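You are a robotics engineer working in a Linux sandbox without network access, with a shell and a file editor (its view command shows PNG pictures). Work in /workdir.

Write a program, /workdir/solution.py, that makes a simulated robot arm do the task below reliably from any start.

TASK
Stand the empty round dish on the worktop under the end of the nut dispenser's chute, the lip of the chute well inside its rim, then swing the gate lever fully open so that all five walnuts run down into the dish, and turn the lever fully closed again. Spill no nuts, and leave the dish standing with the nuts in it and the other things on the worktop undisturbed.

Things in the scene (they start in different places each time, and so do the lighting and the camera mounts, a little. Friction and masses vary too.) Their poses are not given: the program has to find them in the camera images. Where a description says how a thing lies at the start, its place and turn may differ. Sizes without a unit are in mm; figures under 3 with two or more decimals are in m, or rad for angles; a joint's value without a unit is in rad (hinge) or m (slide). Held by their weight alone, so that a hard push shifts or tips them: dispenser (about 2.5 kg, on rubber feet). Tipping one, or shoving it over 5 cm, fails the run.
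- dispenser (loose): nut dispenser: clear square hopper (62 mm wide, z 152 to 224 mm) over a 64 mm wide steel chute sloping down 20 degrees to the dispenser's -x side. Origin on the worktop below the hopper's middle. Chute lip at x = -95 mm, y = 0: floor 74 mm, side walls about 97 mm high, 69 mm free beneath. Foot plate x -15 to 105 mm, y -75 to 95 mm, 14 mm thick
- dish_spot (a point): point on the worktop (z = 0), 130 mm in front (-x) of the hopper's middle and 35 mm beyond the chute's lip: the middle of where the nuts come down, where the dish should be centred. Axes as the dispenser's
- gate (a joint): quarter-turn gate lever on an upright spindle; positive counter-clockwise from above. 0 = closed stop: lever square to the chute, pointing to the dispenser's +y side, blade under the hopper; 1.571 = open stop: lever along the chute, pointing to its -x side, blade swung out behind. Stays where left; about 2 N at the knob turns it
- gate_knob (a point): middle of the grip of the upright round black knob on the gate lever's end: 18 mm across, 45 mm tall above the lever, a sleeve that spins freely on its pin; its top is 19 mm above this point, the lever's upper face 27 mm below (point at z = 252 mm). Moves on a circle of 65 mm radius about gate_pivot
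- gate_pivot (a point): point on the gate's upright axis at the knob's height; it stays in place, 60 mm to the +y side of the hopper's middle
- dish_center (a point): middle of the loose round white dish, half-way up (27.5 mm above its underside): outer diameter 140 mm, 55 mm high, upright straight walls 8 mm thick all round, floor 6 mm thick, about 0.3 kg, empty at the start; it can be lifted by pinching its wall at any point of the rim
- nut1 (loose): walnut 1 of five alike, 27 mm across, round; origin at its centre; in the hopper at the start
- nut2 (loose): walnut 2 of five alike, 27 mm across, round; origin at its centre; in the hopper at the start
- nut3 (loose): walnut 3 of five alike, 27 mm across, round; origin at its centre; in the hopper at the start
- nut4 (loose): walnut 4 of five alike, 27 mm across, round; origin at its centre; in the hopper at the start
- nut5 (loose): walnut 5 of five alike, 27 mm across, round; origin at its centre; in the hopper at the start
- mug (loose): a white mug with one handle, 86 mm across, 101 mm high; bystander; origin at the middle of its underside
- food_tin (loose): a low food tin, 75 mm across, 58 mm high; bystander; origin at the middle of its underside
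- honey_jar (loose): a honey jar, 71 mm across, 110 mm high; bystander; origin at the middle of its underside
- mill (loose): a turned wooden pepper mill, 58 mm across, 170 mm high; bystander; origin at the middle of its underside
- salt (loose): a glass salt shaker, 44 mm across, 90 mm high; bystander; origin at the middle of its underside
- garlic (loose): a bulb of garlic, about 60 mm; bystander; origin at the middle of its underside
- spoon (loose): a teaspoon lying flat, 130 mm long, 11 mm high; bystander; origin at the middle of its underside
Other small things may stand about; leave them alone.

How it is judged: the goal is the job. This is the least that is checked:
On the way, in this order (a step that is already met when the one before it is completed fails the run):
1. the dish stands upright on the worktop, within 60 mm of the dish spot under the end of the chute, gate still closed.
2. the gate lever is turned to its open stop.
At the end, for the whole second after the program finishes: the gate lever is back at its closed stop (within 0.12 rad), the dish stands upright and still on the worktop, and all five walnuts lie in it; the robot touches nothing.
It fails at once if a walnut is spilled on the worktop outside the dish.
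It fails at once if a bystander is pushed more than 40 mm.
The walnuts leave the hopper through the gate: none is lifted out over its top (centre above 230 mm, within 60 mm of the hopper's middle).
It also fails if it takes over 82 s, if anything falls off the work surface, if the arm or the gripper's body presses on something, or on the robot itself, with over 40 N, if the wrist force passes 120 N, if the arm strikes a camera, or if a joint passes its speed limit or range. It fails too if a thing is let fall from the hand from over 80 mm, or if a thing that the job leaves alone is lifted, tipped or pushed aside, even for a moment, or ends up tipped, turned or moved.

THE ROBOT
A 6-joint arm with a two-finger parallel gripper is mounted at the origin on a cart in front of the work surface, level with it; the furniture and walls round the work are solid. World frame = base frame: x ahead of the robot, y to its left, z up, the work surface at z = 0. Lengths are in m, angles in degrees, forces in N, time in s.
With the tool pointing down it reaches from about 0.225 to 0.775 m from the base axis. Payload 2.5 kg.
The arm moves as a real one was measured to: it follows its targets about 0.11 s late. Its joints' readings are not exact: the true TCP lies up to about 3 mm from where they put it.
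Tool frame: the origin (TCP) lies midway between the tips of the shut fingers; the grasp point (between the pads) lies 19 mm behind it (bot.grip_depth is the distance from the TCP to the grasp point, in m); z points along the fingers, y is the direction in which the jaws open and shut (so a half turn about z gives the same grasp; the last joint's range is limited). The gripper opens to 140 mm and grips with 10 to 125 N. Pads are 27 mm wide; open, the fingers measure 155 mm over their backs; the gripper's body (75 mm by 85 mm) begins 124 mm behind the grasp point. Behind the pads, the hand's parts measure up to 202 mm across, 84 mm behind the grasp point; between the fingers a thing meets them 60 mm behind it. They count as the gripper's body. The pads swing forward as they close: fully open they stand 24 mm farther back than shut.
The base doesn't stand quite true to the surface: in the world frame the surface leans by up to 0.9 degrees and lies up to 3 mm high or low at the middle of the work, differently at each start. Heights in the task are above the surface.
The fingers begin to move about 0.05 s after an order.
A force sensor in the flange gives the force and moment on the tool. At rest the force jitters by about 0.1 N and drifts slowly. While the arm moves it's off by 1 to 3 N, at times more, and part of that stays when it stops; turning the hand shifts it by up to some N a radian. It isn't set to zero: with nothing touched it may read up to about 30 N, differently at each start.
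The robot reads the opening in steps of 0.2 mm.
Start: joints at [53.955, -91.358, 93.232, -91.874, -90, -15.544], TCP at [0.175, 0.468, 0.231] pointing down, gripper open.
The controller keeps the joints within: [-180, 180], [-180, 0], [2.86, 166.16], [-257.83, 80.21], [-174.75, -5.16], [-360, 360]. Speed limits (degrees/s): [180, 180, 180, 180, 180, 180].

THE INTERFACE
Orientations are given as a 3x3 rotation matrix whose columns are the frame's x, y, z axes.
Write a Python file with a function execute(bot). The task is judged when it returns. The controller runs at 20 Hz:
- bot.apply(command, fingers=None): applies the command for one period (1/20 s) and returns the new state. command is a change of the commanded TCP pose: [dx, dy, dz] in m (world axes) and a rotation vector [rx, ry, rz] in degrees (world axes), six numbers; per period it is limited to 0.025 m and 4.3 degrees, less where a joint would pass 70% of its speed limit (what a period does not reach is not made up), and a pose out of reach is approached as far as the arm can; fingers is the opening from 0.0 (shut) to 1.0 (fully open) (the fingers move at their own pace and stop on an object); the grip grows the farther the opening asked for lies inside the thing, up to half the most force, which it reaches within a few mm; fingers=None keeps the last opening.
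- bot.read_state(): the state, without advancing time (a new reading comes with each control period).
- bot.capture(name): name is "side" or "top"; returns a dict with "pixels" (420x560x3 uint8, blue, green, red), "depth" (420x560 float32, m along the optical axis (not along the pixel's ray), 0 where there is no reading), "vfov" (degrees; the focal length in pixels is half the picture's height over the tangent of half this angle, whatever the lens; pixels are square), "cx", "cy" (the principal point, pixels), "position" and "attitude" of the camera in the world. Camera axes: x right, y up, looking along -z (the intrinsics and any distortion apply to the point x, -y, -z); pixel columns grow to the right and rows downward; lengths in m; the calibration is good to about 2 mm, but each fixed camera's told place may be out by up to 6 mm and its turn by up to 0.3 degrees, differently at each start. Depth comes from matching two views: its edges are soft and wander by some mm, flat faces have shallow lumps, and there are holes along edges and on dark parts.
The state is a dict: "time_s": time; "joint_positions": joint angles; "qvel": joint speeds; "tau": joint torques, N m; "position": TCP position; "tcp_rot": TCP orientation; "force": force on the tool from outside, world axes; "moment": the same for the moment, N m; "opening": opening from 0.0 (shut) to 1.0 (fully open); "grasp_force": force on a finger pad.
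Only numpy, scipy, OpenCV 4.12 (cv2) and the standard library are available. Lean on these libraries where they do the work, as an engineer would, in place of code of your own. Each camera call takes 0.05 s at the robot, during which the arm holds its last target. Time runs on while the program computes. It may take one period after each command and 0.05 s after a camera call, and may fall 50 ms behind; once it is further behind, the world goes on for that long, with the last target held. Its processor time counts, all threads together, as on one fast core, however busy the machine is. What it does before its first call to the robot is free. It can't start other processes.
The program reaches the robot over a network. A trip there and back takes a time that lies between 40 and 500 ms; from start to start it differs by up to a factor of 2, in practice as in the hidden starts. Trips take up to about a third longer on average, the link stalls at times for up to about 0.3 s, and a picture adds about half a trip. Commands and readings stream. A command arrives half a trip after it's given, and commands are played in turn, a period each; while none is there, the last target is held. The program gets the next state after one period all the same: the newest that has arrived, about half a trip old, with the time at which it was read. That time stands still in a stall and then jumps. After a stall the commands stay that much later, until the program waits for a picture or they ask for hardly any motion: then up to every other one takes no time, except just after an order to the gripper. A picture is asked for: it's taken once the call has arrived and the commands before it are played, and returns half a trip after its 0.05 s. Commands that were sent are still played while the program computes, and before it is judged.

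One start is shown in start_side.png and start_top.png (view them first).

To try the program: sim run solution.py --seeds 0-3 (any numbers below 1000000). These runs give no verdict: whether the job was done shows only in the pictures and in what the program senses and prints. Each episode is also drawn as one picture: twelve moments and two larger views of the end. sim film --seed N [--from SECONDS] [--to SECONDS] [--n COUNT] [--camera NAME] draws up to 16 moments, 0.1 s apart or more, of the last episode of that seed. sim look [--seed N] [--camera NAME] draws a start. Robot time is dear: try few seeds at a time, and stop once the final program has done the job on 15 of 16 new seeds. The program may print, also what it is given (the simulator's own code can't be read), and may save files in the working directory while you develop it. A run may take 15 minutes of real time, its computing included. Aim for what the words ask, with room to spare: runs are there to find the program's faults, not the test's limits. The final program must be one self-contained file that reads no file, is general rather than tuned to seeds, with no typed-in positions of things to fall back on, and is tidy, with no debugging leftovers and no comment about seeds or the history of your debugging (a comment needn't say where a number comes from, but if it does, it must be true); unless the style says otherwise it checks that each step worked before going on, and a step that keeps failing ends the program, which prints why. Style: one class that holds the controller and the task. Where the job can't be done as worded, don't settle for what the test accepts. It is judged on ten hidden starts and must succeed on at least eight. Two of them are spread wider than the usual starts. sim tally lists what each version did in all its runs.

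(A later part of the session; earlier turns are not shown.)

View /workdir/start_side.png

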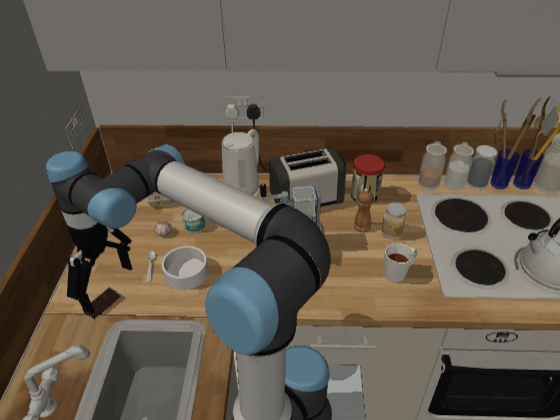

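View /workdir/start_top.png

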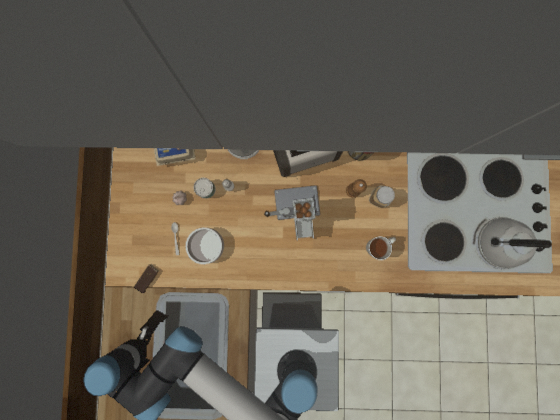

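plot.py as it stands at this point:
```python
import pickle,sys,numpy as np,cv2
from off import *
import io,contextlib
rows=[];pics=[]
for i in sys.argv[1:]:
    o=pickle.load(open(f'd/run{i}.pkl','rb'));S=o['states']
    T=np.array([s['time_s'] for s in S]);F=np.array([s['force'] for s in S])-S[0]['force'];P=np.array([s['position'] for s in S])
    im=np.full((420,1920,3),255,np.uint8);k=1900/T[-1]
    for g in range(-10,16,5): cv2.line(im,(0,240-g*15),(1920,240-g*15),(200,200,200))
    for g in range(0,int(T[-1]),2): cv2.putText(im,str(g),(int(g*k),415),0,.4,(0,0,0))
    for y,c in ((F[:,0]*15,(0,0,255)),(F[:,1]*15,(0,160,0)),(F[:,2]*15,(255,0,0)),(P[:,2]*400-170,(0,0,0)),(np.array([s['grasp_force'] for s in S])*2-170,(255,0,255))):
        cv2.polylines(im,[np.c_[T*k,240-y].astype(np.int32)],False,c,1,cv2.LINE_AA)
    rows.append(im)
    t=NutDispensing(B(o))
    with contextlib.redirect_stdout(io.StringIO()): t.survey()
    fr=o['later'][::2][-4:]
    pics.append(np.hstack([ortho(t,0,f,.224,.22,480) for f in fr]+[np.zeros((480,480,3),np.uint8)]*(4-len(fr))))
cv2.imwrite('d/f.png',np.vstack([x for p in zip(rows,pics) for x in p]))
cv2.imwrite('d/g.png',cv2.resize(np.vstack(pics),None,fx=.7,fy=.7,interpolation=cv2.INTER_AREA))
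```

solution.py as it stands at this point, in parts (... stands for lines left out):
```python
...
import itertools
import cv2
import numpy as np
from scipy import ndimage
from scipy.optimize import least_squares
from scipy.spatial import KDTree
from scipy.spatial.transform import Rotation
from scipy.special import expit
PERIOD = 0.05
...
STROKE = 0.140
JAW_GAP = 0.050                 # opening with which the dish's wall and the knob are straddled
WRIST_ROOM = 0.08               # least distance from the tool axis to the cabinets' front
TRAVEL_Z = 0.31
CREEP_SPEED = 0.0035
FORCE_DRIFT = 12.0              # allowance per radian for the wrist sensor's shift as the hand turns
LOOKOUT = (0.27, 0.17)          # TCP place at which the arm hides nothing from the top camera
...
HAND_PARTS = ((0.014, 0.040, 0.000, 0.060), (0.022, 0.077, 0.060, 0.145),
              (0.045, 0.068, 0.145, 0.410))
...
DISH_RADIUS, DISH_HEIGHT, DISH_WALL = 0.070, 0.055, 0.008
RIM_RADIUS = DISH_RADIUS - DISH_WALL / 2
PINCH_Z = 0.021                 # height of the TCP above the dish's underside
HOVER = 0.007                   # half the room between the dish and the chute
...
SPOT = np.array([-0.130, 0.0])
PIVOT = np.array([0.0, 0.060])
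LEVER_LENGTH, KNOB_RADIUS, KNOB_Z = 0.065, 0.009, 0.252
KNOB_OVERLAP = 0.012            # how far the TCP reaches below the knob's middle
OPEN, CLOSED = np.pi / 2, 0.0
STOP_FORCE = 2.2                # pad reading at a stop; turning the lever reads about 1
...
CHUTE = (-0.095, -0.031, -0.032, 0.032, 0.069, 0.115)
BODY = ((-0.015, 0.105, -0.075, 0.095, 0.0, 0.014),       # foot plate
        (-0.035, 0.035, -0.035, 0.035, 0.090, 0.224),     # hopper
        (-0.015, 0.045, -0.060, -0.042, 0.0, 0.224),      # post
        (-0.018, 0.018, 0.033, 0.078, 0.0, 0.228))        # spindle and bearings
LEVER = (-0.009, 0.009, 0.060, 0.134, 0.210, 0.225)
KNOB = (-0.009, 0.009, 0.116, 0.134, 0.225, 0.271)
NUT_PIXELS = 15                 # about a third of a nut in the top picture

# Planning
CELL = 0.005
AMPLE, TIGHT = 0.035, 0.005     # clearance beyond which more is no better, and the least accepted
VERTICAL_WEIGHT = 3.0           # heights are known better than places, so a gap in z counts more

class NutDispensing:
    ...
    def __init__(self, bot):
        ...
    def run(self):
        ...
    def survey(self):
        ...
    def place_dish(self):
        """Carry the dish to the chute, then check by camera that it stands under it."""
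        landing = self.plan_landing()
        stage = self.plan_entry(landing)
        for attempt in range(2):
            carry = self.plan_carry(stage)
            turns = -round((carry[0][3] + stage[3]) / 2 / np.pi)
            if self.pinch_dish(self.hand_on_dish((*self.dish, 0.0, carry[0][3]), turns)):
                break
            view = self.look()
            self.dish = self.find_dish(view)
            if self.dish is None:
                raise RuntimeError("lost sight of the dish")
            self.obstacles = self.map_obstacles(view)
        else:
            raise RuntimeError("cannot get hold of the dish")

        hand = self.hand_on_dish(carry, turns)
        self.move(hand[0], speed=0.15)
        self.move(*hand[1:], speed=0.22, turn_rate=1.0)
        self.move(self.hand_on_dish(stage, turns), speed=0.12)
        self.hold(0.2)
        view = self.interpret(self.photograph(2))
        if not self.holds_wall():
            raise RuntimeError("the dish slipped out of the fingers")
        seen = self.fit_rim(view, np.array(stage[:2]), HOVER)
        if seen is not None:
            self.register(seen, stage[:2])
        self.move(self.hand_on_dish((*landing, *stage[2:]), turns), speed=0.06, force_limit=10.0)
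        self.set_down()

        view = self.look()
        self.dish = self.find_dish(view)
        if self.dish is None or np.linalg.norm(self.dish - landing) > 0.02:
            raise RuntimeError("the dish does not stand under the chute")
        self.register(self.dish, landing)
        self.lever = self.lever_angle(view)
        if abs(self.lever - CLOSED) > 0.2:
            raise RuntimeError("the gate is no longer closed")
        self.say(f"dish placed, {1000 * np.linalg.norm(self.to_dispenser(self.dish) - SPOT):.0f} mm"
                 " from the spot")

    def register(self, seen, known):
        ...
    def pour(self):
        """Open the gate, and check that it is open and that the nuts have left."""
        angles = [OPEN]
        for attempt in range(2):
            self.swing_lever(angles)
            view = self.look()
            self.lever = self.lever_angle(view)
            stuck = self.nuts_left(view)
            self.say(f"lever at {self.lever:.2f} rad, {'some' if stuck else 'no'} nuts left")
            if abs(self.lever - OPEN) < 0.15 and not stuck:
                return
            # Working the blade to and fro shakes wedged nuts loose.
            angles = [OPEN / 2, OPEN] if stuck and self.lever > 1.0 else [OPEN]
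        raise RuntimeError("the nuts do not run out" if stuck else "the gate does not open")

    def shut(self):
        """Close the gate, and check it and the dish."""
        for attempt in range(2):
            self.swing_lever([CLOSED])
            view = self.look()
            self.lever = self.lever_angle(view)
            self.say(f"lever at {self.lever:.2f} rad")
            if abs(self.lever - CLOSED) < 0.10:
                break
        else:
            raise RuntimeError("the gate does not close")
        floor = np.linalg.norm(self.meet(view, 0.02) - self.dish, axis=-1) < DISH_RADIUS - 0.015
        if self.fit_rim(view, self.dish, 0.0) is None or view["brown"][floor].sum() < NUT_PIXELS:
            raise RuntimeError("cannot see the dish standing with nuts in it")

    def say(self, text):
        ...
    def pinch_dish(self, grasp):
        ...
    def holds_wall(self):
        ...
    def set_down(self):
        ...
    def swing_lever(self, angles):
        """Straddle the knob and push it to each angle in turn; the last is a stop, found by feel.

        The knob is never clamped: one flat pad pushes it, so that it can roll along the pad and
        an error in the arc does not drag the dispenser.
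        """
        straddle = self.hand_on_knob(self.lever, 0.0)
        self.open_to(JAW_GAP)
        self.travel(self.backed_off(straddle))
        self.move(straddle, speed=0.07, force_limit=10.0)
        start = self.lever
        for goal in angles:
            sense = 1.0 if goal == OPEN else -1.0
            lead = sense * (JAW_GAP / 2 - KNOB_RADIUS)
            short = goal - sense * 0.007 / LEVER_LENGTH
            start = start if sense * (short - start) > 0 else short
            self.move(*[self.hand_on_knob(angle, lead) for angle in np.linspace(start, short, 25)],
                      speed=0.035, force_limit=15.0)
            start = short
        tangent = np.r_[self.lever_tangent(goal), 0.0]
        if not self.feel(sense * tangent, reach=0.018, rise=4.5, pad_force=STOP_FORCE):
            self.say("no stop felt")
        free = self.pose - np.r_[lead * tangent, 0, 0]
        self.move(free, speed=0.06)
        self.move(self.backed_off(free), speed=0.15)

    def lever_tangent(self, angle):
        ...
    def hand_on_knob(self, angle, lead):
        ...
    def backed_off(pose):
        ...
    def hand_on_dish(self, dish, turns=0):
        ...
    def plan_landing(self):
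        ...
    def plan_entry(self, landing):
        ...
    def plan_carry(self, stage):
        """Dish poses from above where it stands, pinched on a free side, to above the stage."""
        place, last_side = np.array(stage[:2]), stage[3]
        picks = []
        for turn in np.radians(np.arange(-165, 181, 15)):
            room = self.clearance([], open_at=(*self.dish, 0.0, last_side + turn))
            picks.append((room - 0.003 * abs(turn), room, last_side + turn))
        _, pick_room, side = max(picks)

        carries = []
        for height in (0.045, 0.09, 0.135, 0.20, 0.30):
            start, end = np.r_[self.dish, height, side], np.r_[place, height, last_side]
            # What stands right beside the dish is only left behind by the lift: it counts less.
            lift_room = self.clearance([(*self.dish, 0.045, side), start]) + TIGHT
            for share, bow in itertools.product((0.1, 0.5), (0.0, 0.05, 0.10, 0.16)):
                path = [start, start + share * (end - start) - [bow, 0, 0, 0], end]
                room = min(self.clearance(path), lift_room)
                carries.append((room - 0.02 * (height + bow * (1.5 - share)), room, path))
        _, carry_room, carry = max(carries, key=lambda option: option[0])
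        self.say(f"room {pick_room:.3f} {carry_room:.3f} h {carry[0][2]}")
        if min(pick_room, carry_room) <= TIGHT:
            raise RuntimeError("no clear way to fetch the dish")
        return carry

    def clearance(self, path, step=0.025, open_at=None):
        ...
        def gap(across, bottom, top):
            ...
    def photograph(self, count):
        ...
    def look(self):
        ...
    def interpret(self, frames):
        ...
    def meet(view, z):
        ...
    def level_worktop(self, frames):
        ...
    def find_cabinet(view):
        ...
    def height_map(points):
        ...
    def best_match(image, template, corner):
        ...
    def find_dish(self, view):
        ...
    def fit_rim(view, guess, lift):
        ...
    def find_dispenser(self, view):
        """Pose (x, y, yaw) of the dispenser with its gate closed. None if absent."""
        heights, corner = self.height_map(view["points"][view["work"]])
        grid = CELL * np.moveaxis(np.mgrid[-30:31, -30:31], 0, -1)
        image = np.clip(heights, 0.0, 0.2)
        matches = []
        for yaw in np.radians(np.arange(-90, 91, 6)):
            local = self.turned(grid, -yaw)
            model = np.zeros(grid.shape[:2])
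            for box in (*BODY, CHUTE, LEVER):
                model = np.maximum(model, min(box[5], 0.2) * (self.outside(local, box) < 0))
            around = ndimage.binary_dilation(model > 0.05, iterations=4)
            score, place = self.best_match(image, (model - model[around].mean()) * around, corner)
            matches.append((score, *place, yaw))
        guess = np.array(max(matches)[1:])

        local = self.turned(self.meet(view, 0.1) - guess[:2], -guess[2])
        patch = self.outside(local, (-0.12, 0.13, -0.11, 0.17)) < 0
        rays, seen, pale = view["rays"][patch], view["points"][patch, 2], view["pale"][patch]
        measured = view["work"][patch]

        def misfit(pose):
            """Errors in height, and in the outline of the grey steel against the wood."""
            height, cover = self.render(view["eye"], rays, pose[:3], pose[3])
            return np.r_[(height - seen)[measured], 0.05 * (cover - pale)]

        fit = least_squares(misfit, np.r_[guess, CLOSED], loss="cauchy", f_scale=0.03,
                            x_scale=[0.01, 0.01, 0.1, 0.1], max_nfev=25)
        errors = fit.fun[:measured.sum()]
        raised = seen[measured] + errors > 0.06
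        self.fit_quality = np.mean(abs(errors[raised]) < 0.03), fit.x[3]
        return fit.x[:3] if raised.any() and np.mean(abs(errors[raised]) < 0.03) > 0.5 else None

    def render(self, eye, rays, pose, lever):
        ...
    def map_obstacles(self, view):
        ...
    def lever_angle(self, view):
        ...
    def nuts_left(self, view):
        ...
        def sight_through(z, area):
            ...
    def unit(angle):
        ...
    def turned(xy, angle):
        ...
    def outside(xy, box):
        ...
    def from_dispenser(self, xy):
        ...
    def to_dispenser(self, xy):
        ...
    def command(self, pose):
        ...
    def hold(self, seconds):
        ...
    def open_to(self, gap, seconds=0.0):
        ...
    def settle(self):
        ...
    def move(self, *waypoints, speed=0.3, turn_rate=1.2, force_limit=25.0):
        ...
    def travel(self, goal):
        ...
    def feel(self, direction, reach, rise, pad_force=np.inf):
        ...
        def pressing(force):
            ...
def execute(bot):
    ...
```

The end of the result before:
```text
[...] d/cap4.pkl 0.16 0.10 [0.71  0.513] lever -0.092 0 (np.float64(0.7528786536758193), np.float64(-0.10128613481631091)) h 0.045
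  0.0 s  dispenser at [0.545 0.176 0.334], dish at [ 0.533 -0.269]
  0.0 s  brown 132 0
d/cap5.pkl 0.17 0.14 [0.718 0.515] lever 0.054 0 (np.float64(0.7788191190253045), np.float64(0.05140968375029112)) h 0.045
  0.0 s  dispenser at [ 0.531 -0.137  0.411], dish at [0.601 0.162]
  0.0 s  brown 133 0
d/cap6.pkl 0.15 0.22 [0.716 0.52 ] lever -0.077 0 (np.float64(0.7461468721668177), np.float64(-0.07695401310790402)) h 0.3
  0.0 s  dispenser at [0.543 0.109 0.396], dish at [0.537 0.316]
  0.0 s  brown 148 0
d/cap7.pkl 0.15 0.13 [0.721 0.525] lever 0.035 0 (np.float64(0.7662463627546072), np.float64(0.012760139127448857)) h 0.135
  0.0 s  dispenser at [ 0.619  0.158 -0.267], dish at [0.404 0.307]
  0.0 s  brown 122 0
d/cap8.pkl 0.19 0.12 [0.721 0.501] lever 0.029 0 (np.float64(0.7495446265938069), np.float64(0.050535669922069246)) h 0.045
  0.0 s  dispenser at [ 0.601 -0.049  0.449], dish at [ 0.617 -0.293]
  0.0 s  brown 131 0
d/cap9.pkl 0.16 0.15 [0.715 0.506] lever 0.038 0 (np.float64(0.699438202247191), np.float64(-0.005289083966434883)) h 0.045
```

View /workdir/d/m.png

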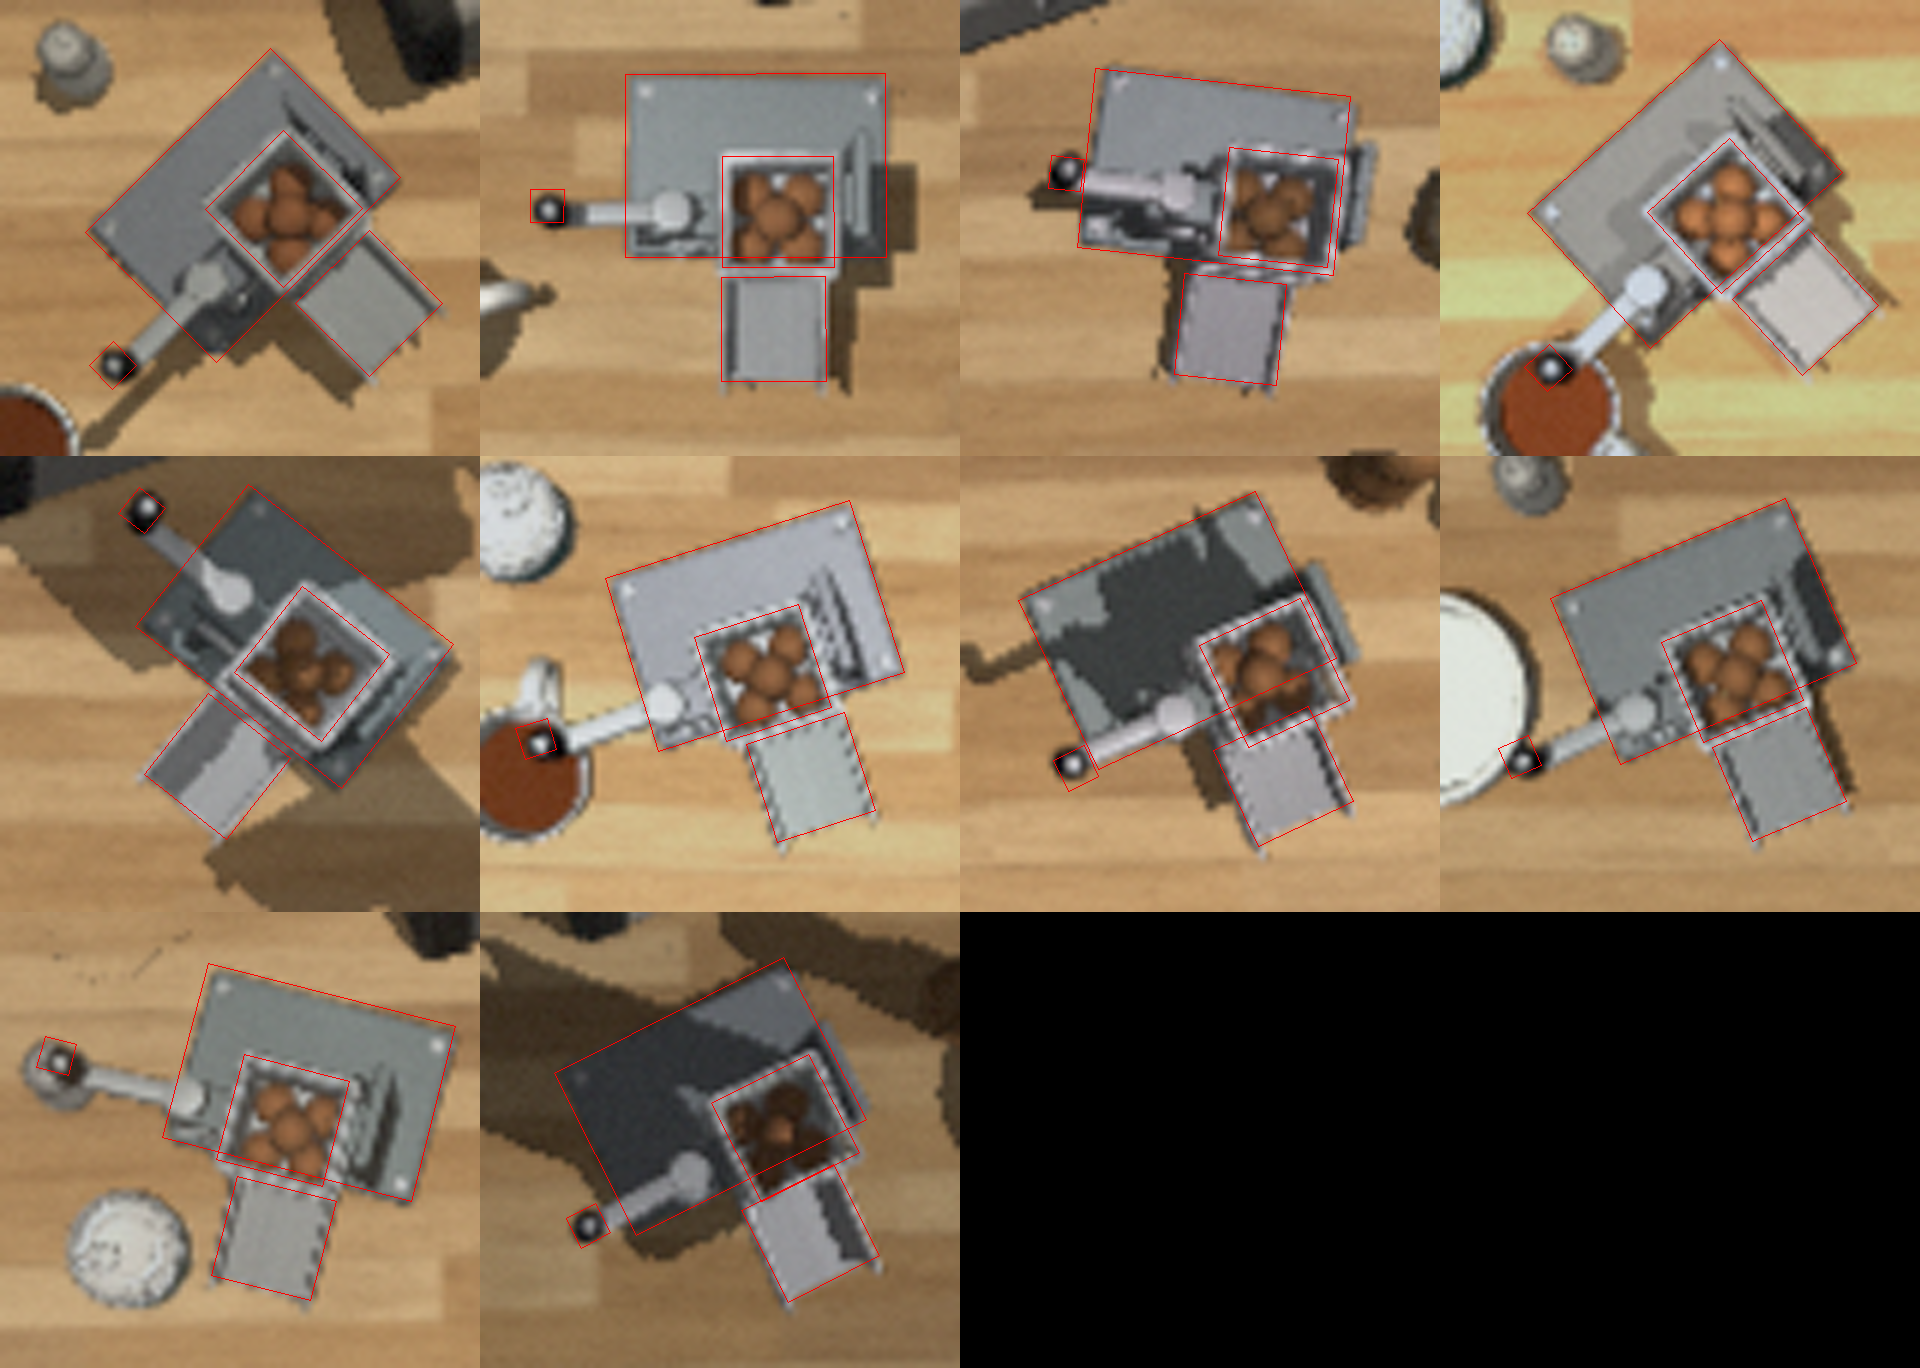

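```bash
cd /workdir; python3 - <<'E'
exec(open('ed.py').read())
rep('''            return np.r_[(height - seen)[measured], 0.05 * (cover - pale)]
''','''            return np.r_[4.0 * (height - seen)[measured], cover - pale]
''')
rep('loss="cauchy", f_scale=0.03,\n','loss="cauchy", f_scale=0.4,\n')
rep("errors = fit.fun[:measured.sum()]","errors = fit.fun[:measured.sum()] / 4.0")
save()
E
OMP_NUM_THREADS=1 python3 off.py | grep -v -e room -e land -e brown
```

View /workdir/d/m.png

```text
  0.0 s  dispenser at [0.638 0.151 0.753], dish at [ 0.549 -0.287]
d/cap0.pkl 0.20 0.18 [0.714 0.515] lever 0.021 0 (np.float64(0.76522506619594), np.float64(0.025860435736060443)) h 0.09
  0.0 s  dispenser at [ 0.595  0.057 -0.006], dish at [ 0.53  -0.314]
d/cap1.pkl 0.23 0.16 [0.721 0.512] lever 0.017 0 (np.float64(0.7461044912923923), np.float64(0.01565884831337539)) h 0.045
  0.0 s  dispenser at [ 0.637 -0.168 -0.145], dish at [0.625 0.211]
d/cap2.pkl 0.18 0.16 [0.718 0.51 ] lever 0.01 0 (np.float64(0.7782846715328468), np.float64(-0.021016315193832336)) h 0.045
  0.0 s  dispenser at [0.553 0.144 0.708], dish at [ 0.528 -0.249]
d/cap3.pkl 0.21 0.14 [0.717 0.506] lever -0.004 0 (np.float64(0.7569573283858998), np.float64(-0.005746818257905194)) h 0.045
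  0.0 s  dispenser at [ 0.619 -0.115 -0.688], dish at [0.405 0.18 ]
d/cap4.pkl 0.18 0.11 [0.71  0.513] lever -0.055 0 (np.float64(0.7526501766784452), np.float64(-0.04749864978542139)) h 0.045
  0.0 s  dispenser at [0.544 0.176 0.328], dish at [ 0.533 -0.269]
d/cap5.pkl 0.19 0.15 [0.718 0.515] lever 0.043 0 (np.float64(0.7635514018691589), np.float64(0.032547384554987145)) h 0.045
  0.0 s  dispenser at [ 0.531 -0.137  0.396], dish at [0.601 0.162]
d/cap6.pkl 0.19 0.23 [0.716 0.52 ] lever -0.044 0 (np.float64(0.7364620938628159), np.float64(-0.03575778629858164)) h 0.3
  0.0 s  dispenser at [0.542 0.108 0.389], dish at [0.537 0.316]
d/cap7.pkl 0.19 0.13 [0.721 0.525] lever 0.033 0 (np.float64(0.7577220077220077), np.float64(0.010304149252036697)) h 0.135
  0.0 s  dispenser at [ 0.617  0.158 -0.285], dish at [0.404 0.307]
d/cap8.pkl 0.19 0.12 [0.721 0.501] lever 0.034 0 (np.float64(0.7138989169675091), np.float64(0.0800073102793142)) h 0.045
  0.0 s  dispenser at [ 0.6   -0.048  0.432], dish at [ 0.617 -0.293]
d/cap9.pkl 0.16 0.15 [0.715 0.506] lever 0.066 0 (np.float64(0.6874418604651162), np.float64(0.04045724178564704)) h 0.045
```

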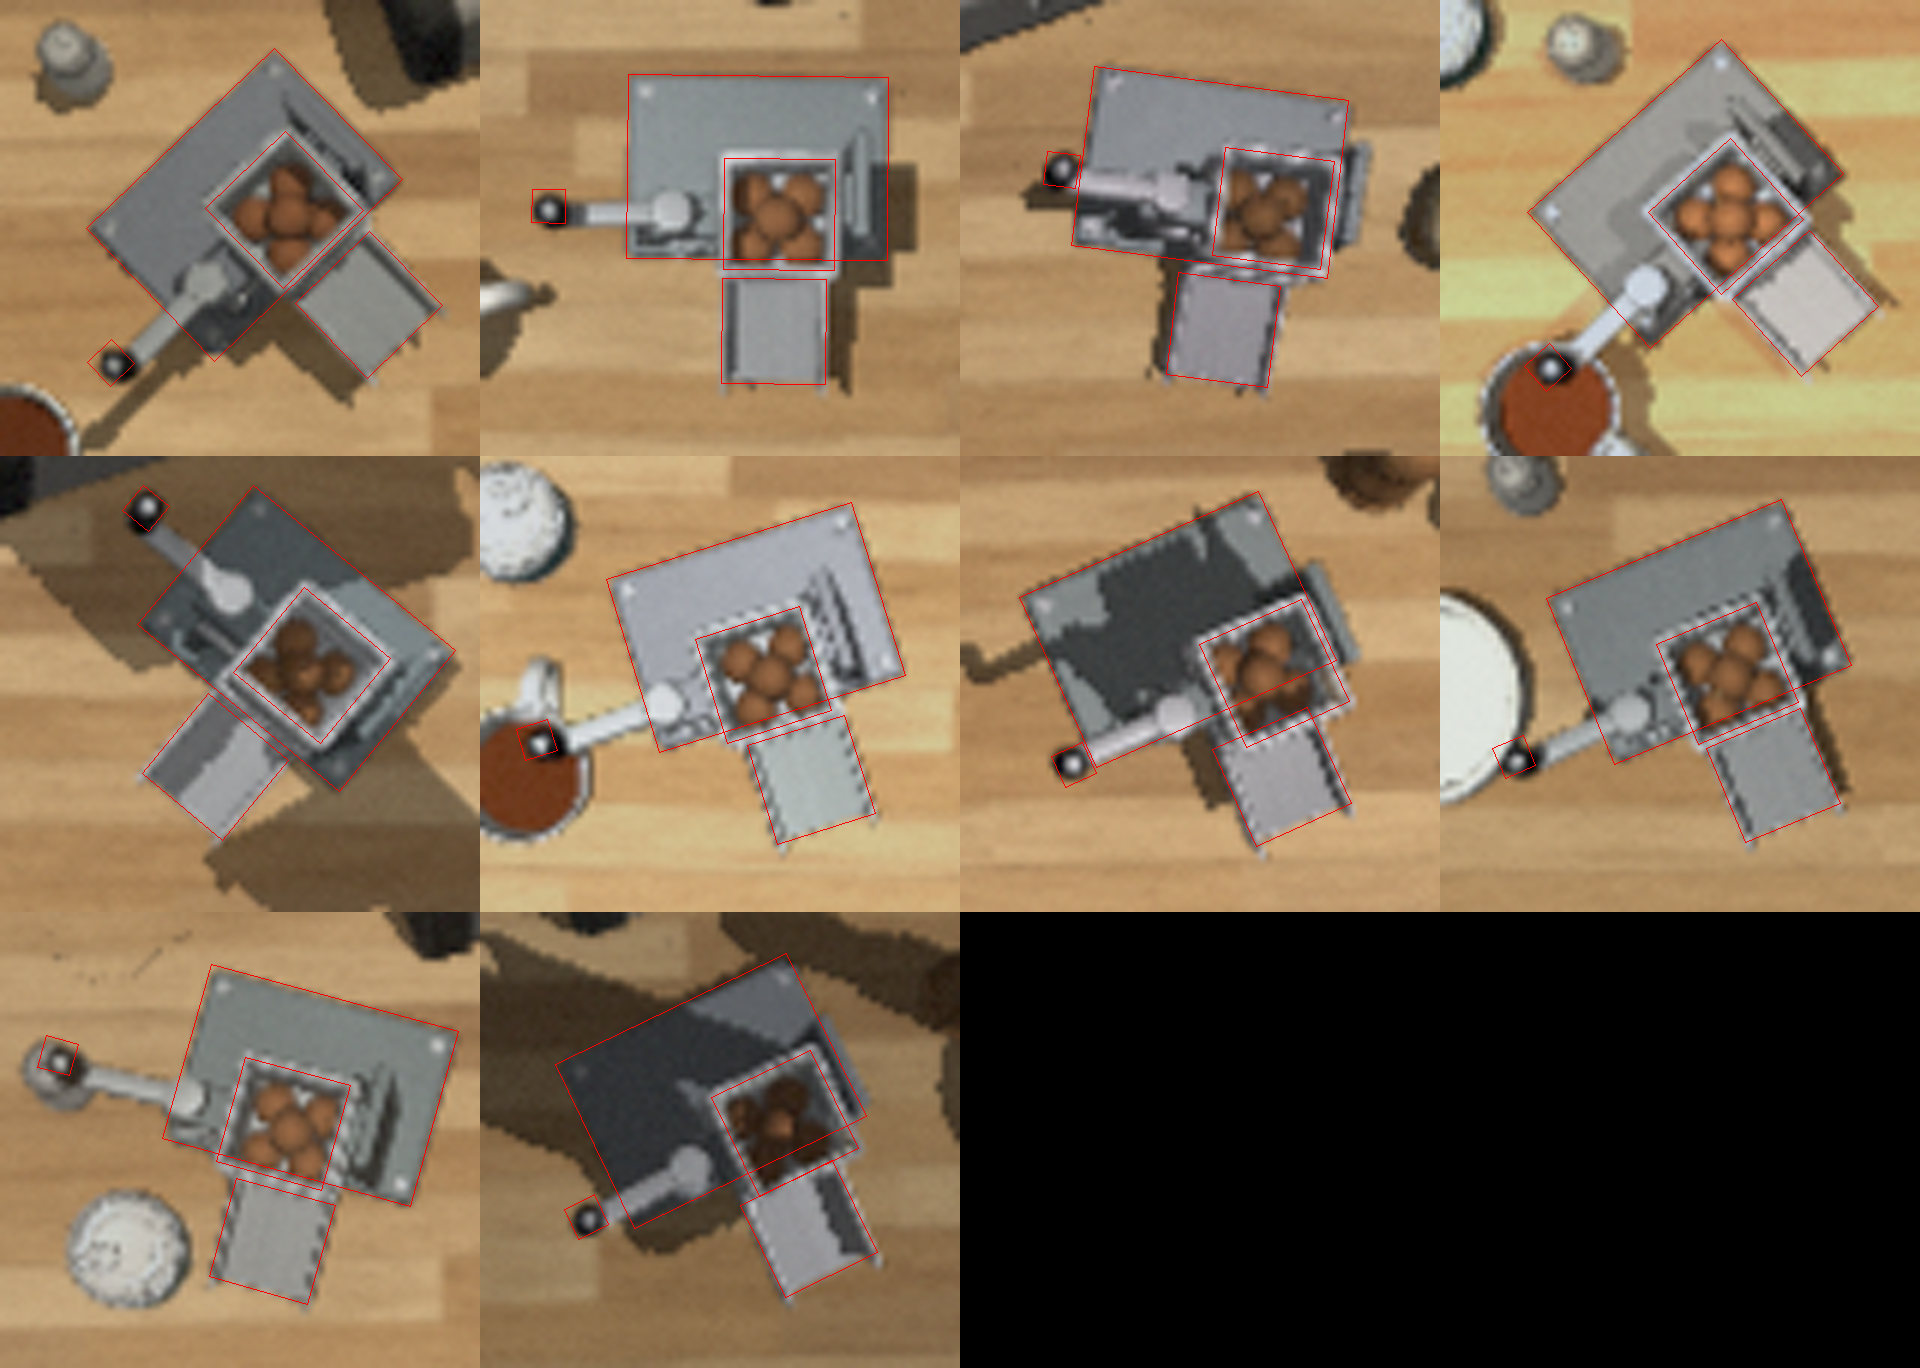

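```bash
cd /workdir; python3 - <<'E'
exec(open('ed.py').read())
rep("            self.swing_lever(angles)","            at_stop = self.swing_lever(angles)")
rep("if abs(self.lever - OPEN) < 0.15 and not stuck:","if at_stop and abs(self.lever - OPEN) < LEVER_DOUBT and not stuck:")
rep("            self.swing_lever([CLOSED])","            at_stop = self.swing_lever([CLOSED])")
rep("if abs(self.lever - CLOSED) < 0.10:","if at_stop and abs(self.lever - CLOSED) < LEVER_DOUBT:")
rep("if abs(self.lever - CLOSED) > 0.2:","if abs(self.lever - CLOSED) > LEVER_DOUBT:")
rep("NUT_PIXELS = 15 ","LEVER_DOUBT = 0.18              # how far from a stop the camera may see a lever that is on it\nNUT_PIXELS = 15 ")
rep('''        if not self.feel(sense * tangent, reach=0.018, rise=4.5, pad_force=STOP_FORCE):
            self.say("no stop felt")
''','''        at_stop = self.feel(sense * tangent, reach=0.018, rise=4.5, pad_force=STOP_FORCE)
''')
rep("        self.move(self.backed_off(free), speed=0.15)\n","        self.move(self.backed_off(free), speed=0.15)\n        return at_stop\n")
rep("an error in the arc does not drag the dispenser.\n","an error in the arc does not drag the dispenser. Returns whether the stop was felt.\n")
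rep("0.02 * (height + bow * (1.5 - share))","0.02 * (2 * height + bow * (1.5 - share))")
save()
E
cat solution.py tail.py > dev.py; for s in 11 19 18; do sim run dev.py --seeds $s; done; python3 plot.py 1 2 3
```

View /workdir/d/f.png

```text
seed 11: ran (47.65 s, 0.36 s of it while the program computed)
  peaks (forces smoothed over 0.04 s; joint_speed as a share of its limit): {'wrist_N': 14.34, 'joint_speed': 0.25}
  printed:
      0.6 s  dispenser at [ 0.619 -0.115 -0.688], dish at [0.405 0.18 ]
      0.6 s  room 0.035 0.035 h 0.045
     10.2 s  offset [7.  0.9 0. ]
     14.7 s  touch after 6.6 mm
     19.3 s  offset [ 2.5 -1.2  0. ]
     19.3 s  dish placed, 3 mm from the spot
     29.5 s  touch after 7.4 mm
     33.2 s  brown 0 0
     33.2 s  lever at 1.57 rad, no nuts left
     42.4 s  touch after 4.4 mm
     46.2 s  lever at -0.06 rad
     46.2 s  done: hopper and chute are empty, nuts lie in the dish, the gate is closed
    log 1
seed 11 drawn, picture: /workdir/pics/film_12_11.png
1 run
seed 19: ran (48.61 s, 0.39 s of it while the program computed)
  peaks (forces smoothed over 0.04 s; joint_speed as a share of its limit): {'wrist_N': 19.09, 'joint_speed': 0.32}
  printed:
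      0.9 s  dispenser at [ 0.617  0.158 -0.285], dish at [0.404 0.307]
      0.9 s  room 0.035 0.035 h 0.045
     10.4 s  offset [-2.3 -6.6  0. ]
     14.9 s  touch after 6.8 mm
     19.4 s  offset [-0.8  1.1  0. ]
     19.4 s  dish placed, 21 mm from the spot
     30.1 s  touch after 9.6 mm
     33.7 s  brown 0 0
     33.7 s  lever at 1.68 rad, no nuts left
     43.3 s  touch after 6.0 mm
     47.2 s  lever at 0.01 rad
     47.2 s  done: hopper and chute are empty, nuts lie in the dish, the gate is closed
    log 2
seed 19 drawn, picture: /workdir/pics/film_13_19.png
1 run
seed 18: ran (48.61 s, 0.38 s of it while the program computed)
  peaks (forces smoothed over 0.04 s; joint_speed as a share of its limit): {'wrist_N': 21.82, 'joint_speed': 0.37}
  printed:
      0.5 s  dispenser at [0.542 0.108 0.389], dish at [0.537 0.316]
      0.5 s  room 0.035 0.035 h 0.135
     12.9 s  offset [-1.1 -4.2  0. ]
     17.3 s  touch after 6.3 mm
     21.6 s  offset [-1.3  0.3  0. ]
     21.6 s  dish placed, 1 mm from the spot
     31.5 s  touch after 9.4 mm
     34.6 s  brown 0 0
     34.6 s  lever at 1.59 rad, no nuts left
     44.0 s  touch after 7.8 mm
     47.2 s  lever at -0.02 rad
     47.2 s  done: hopper and chute are empty, nuts lie in the dish, the gate is closed
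    log 3
seed 18 drawn, picture: /workdir/pics/film_14_18.png
1 run
```

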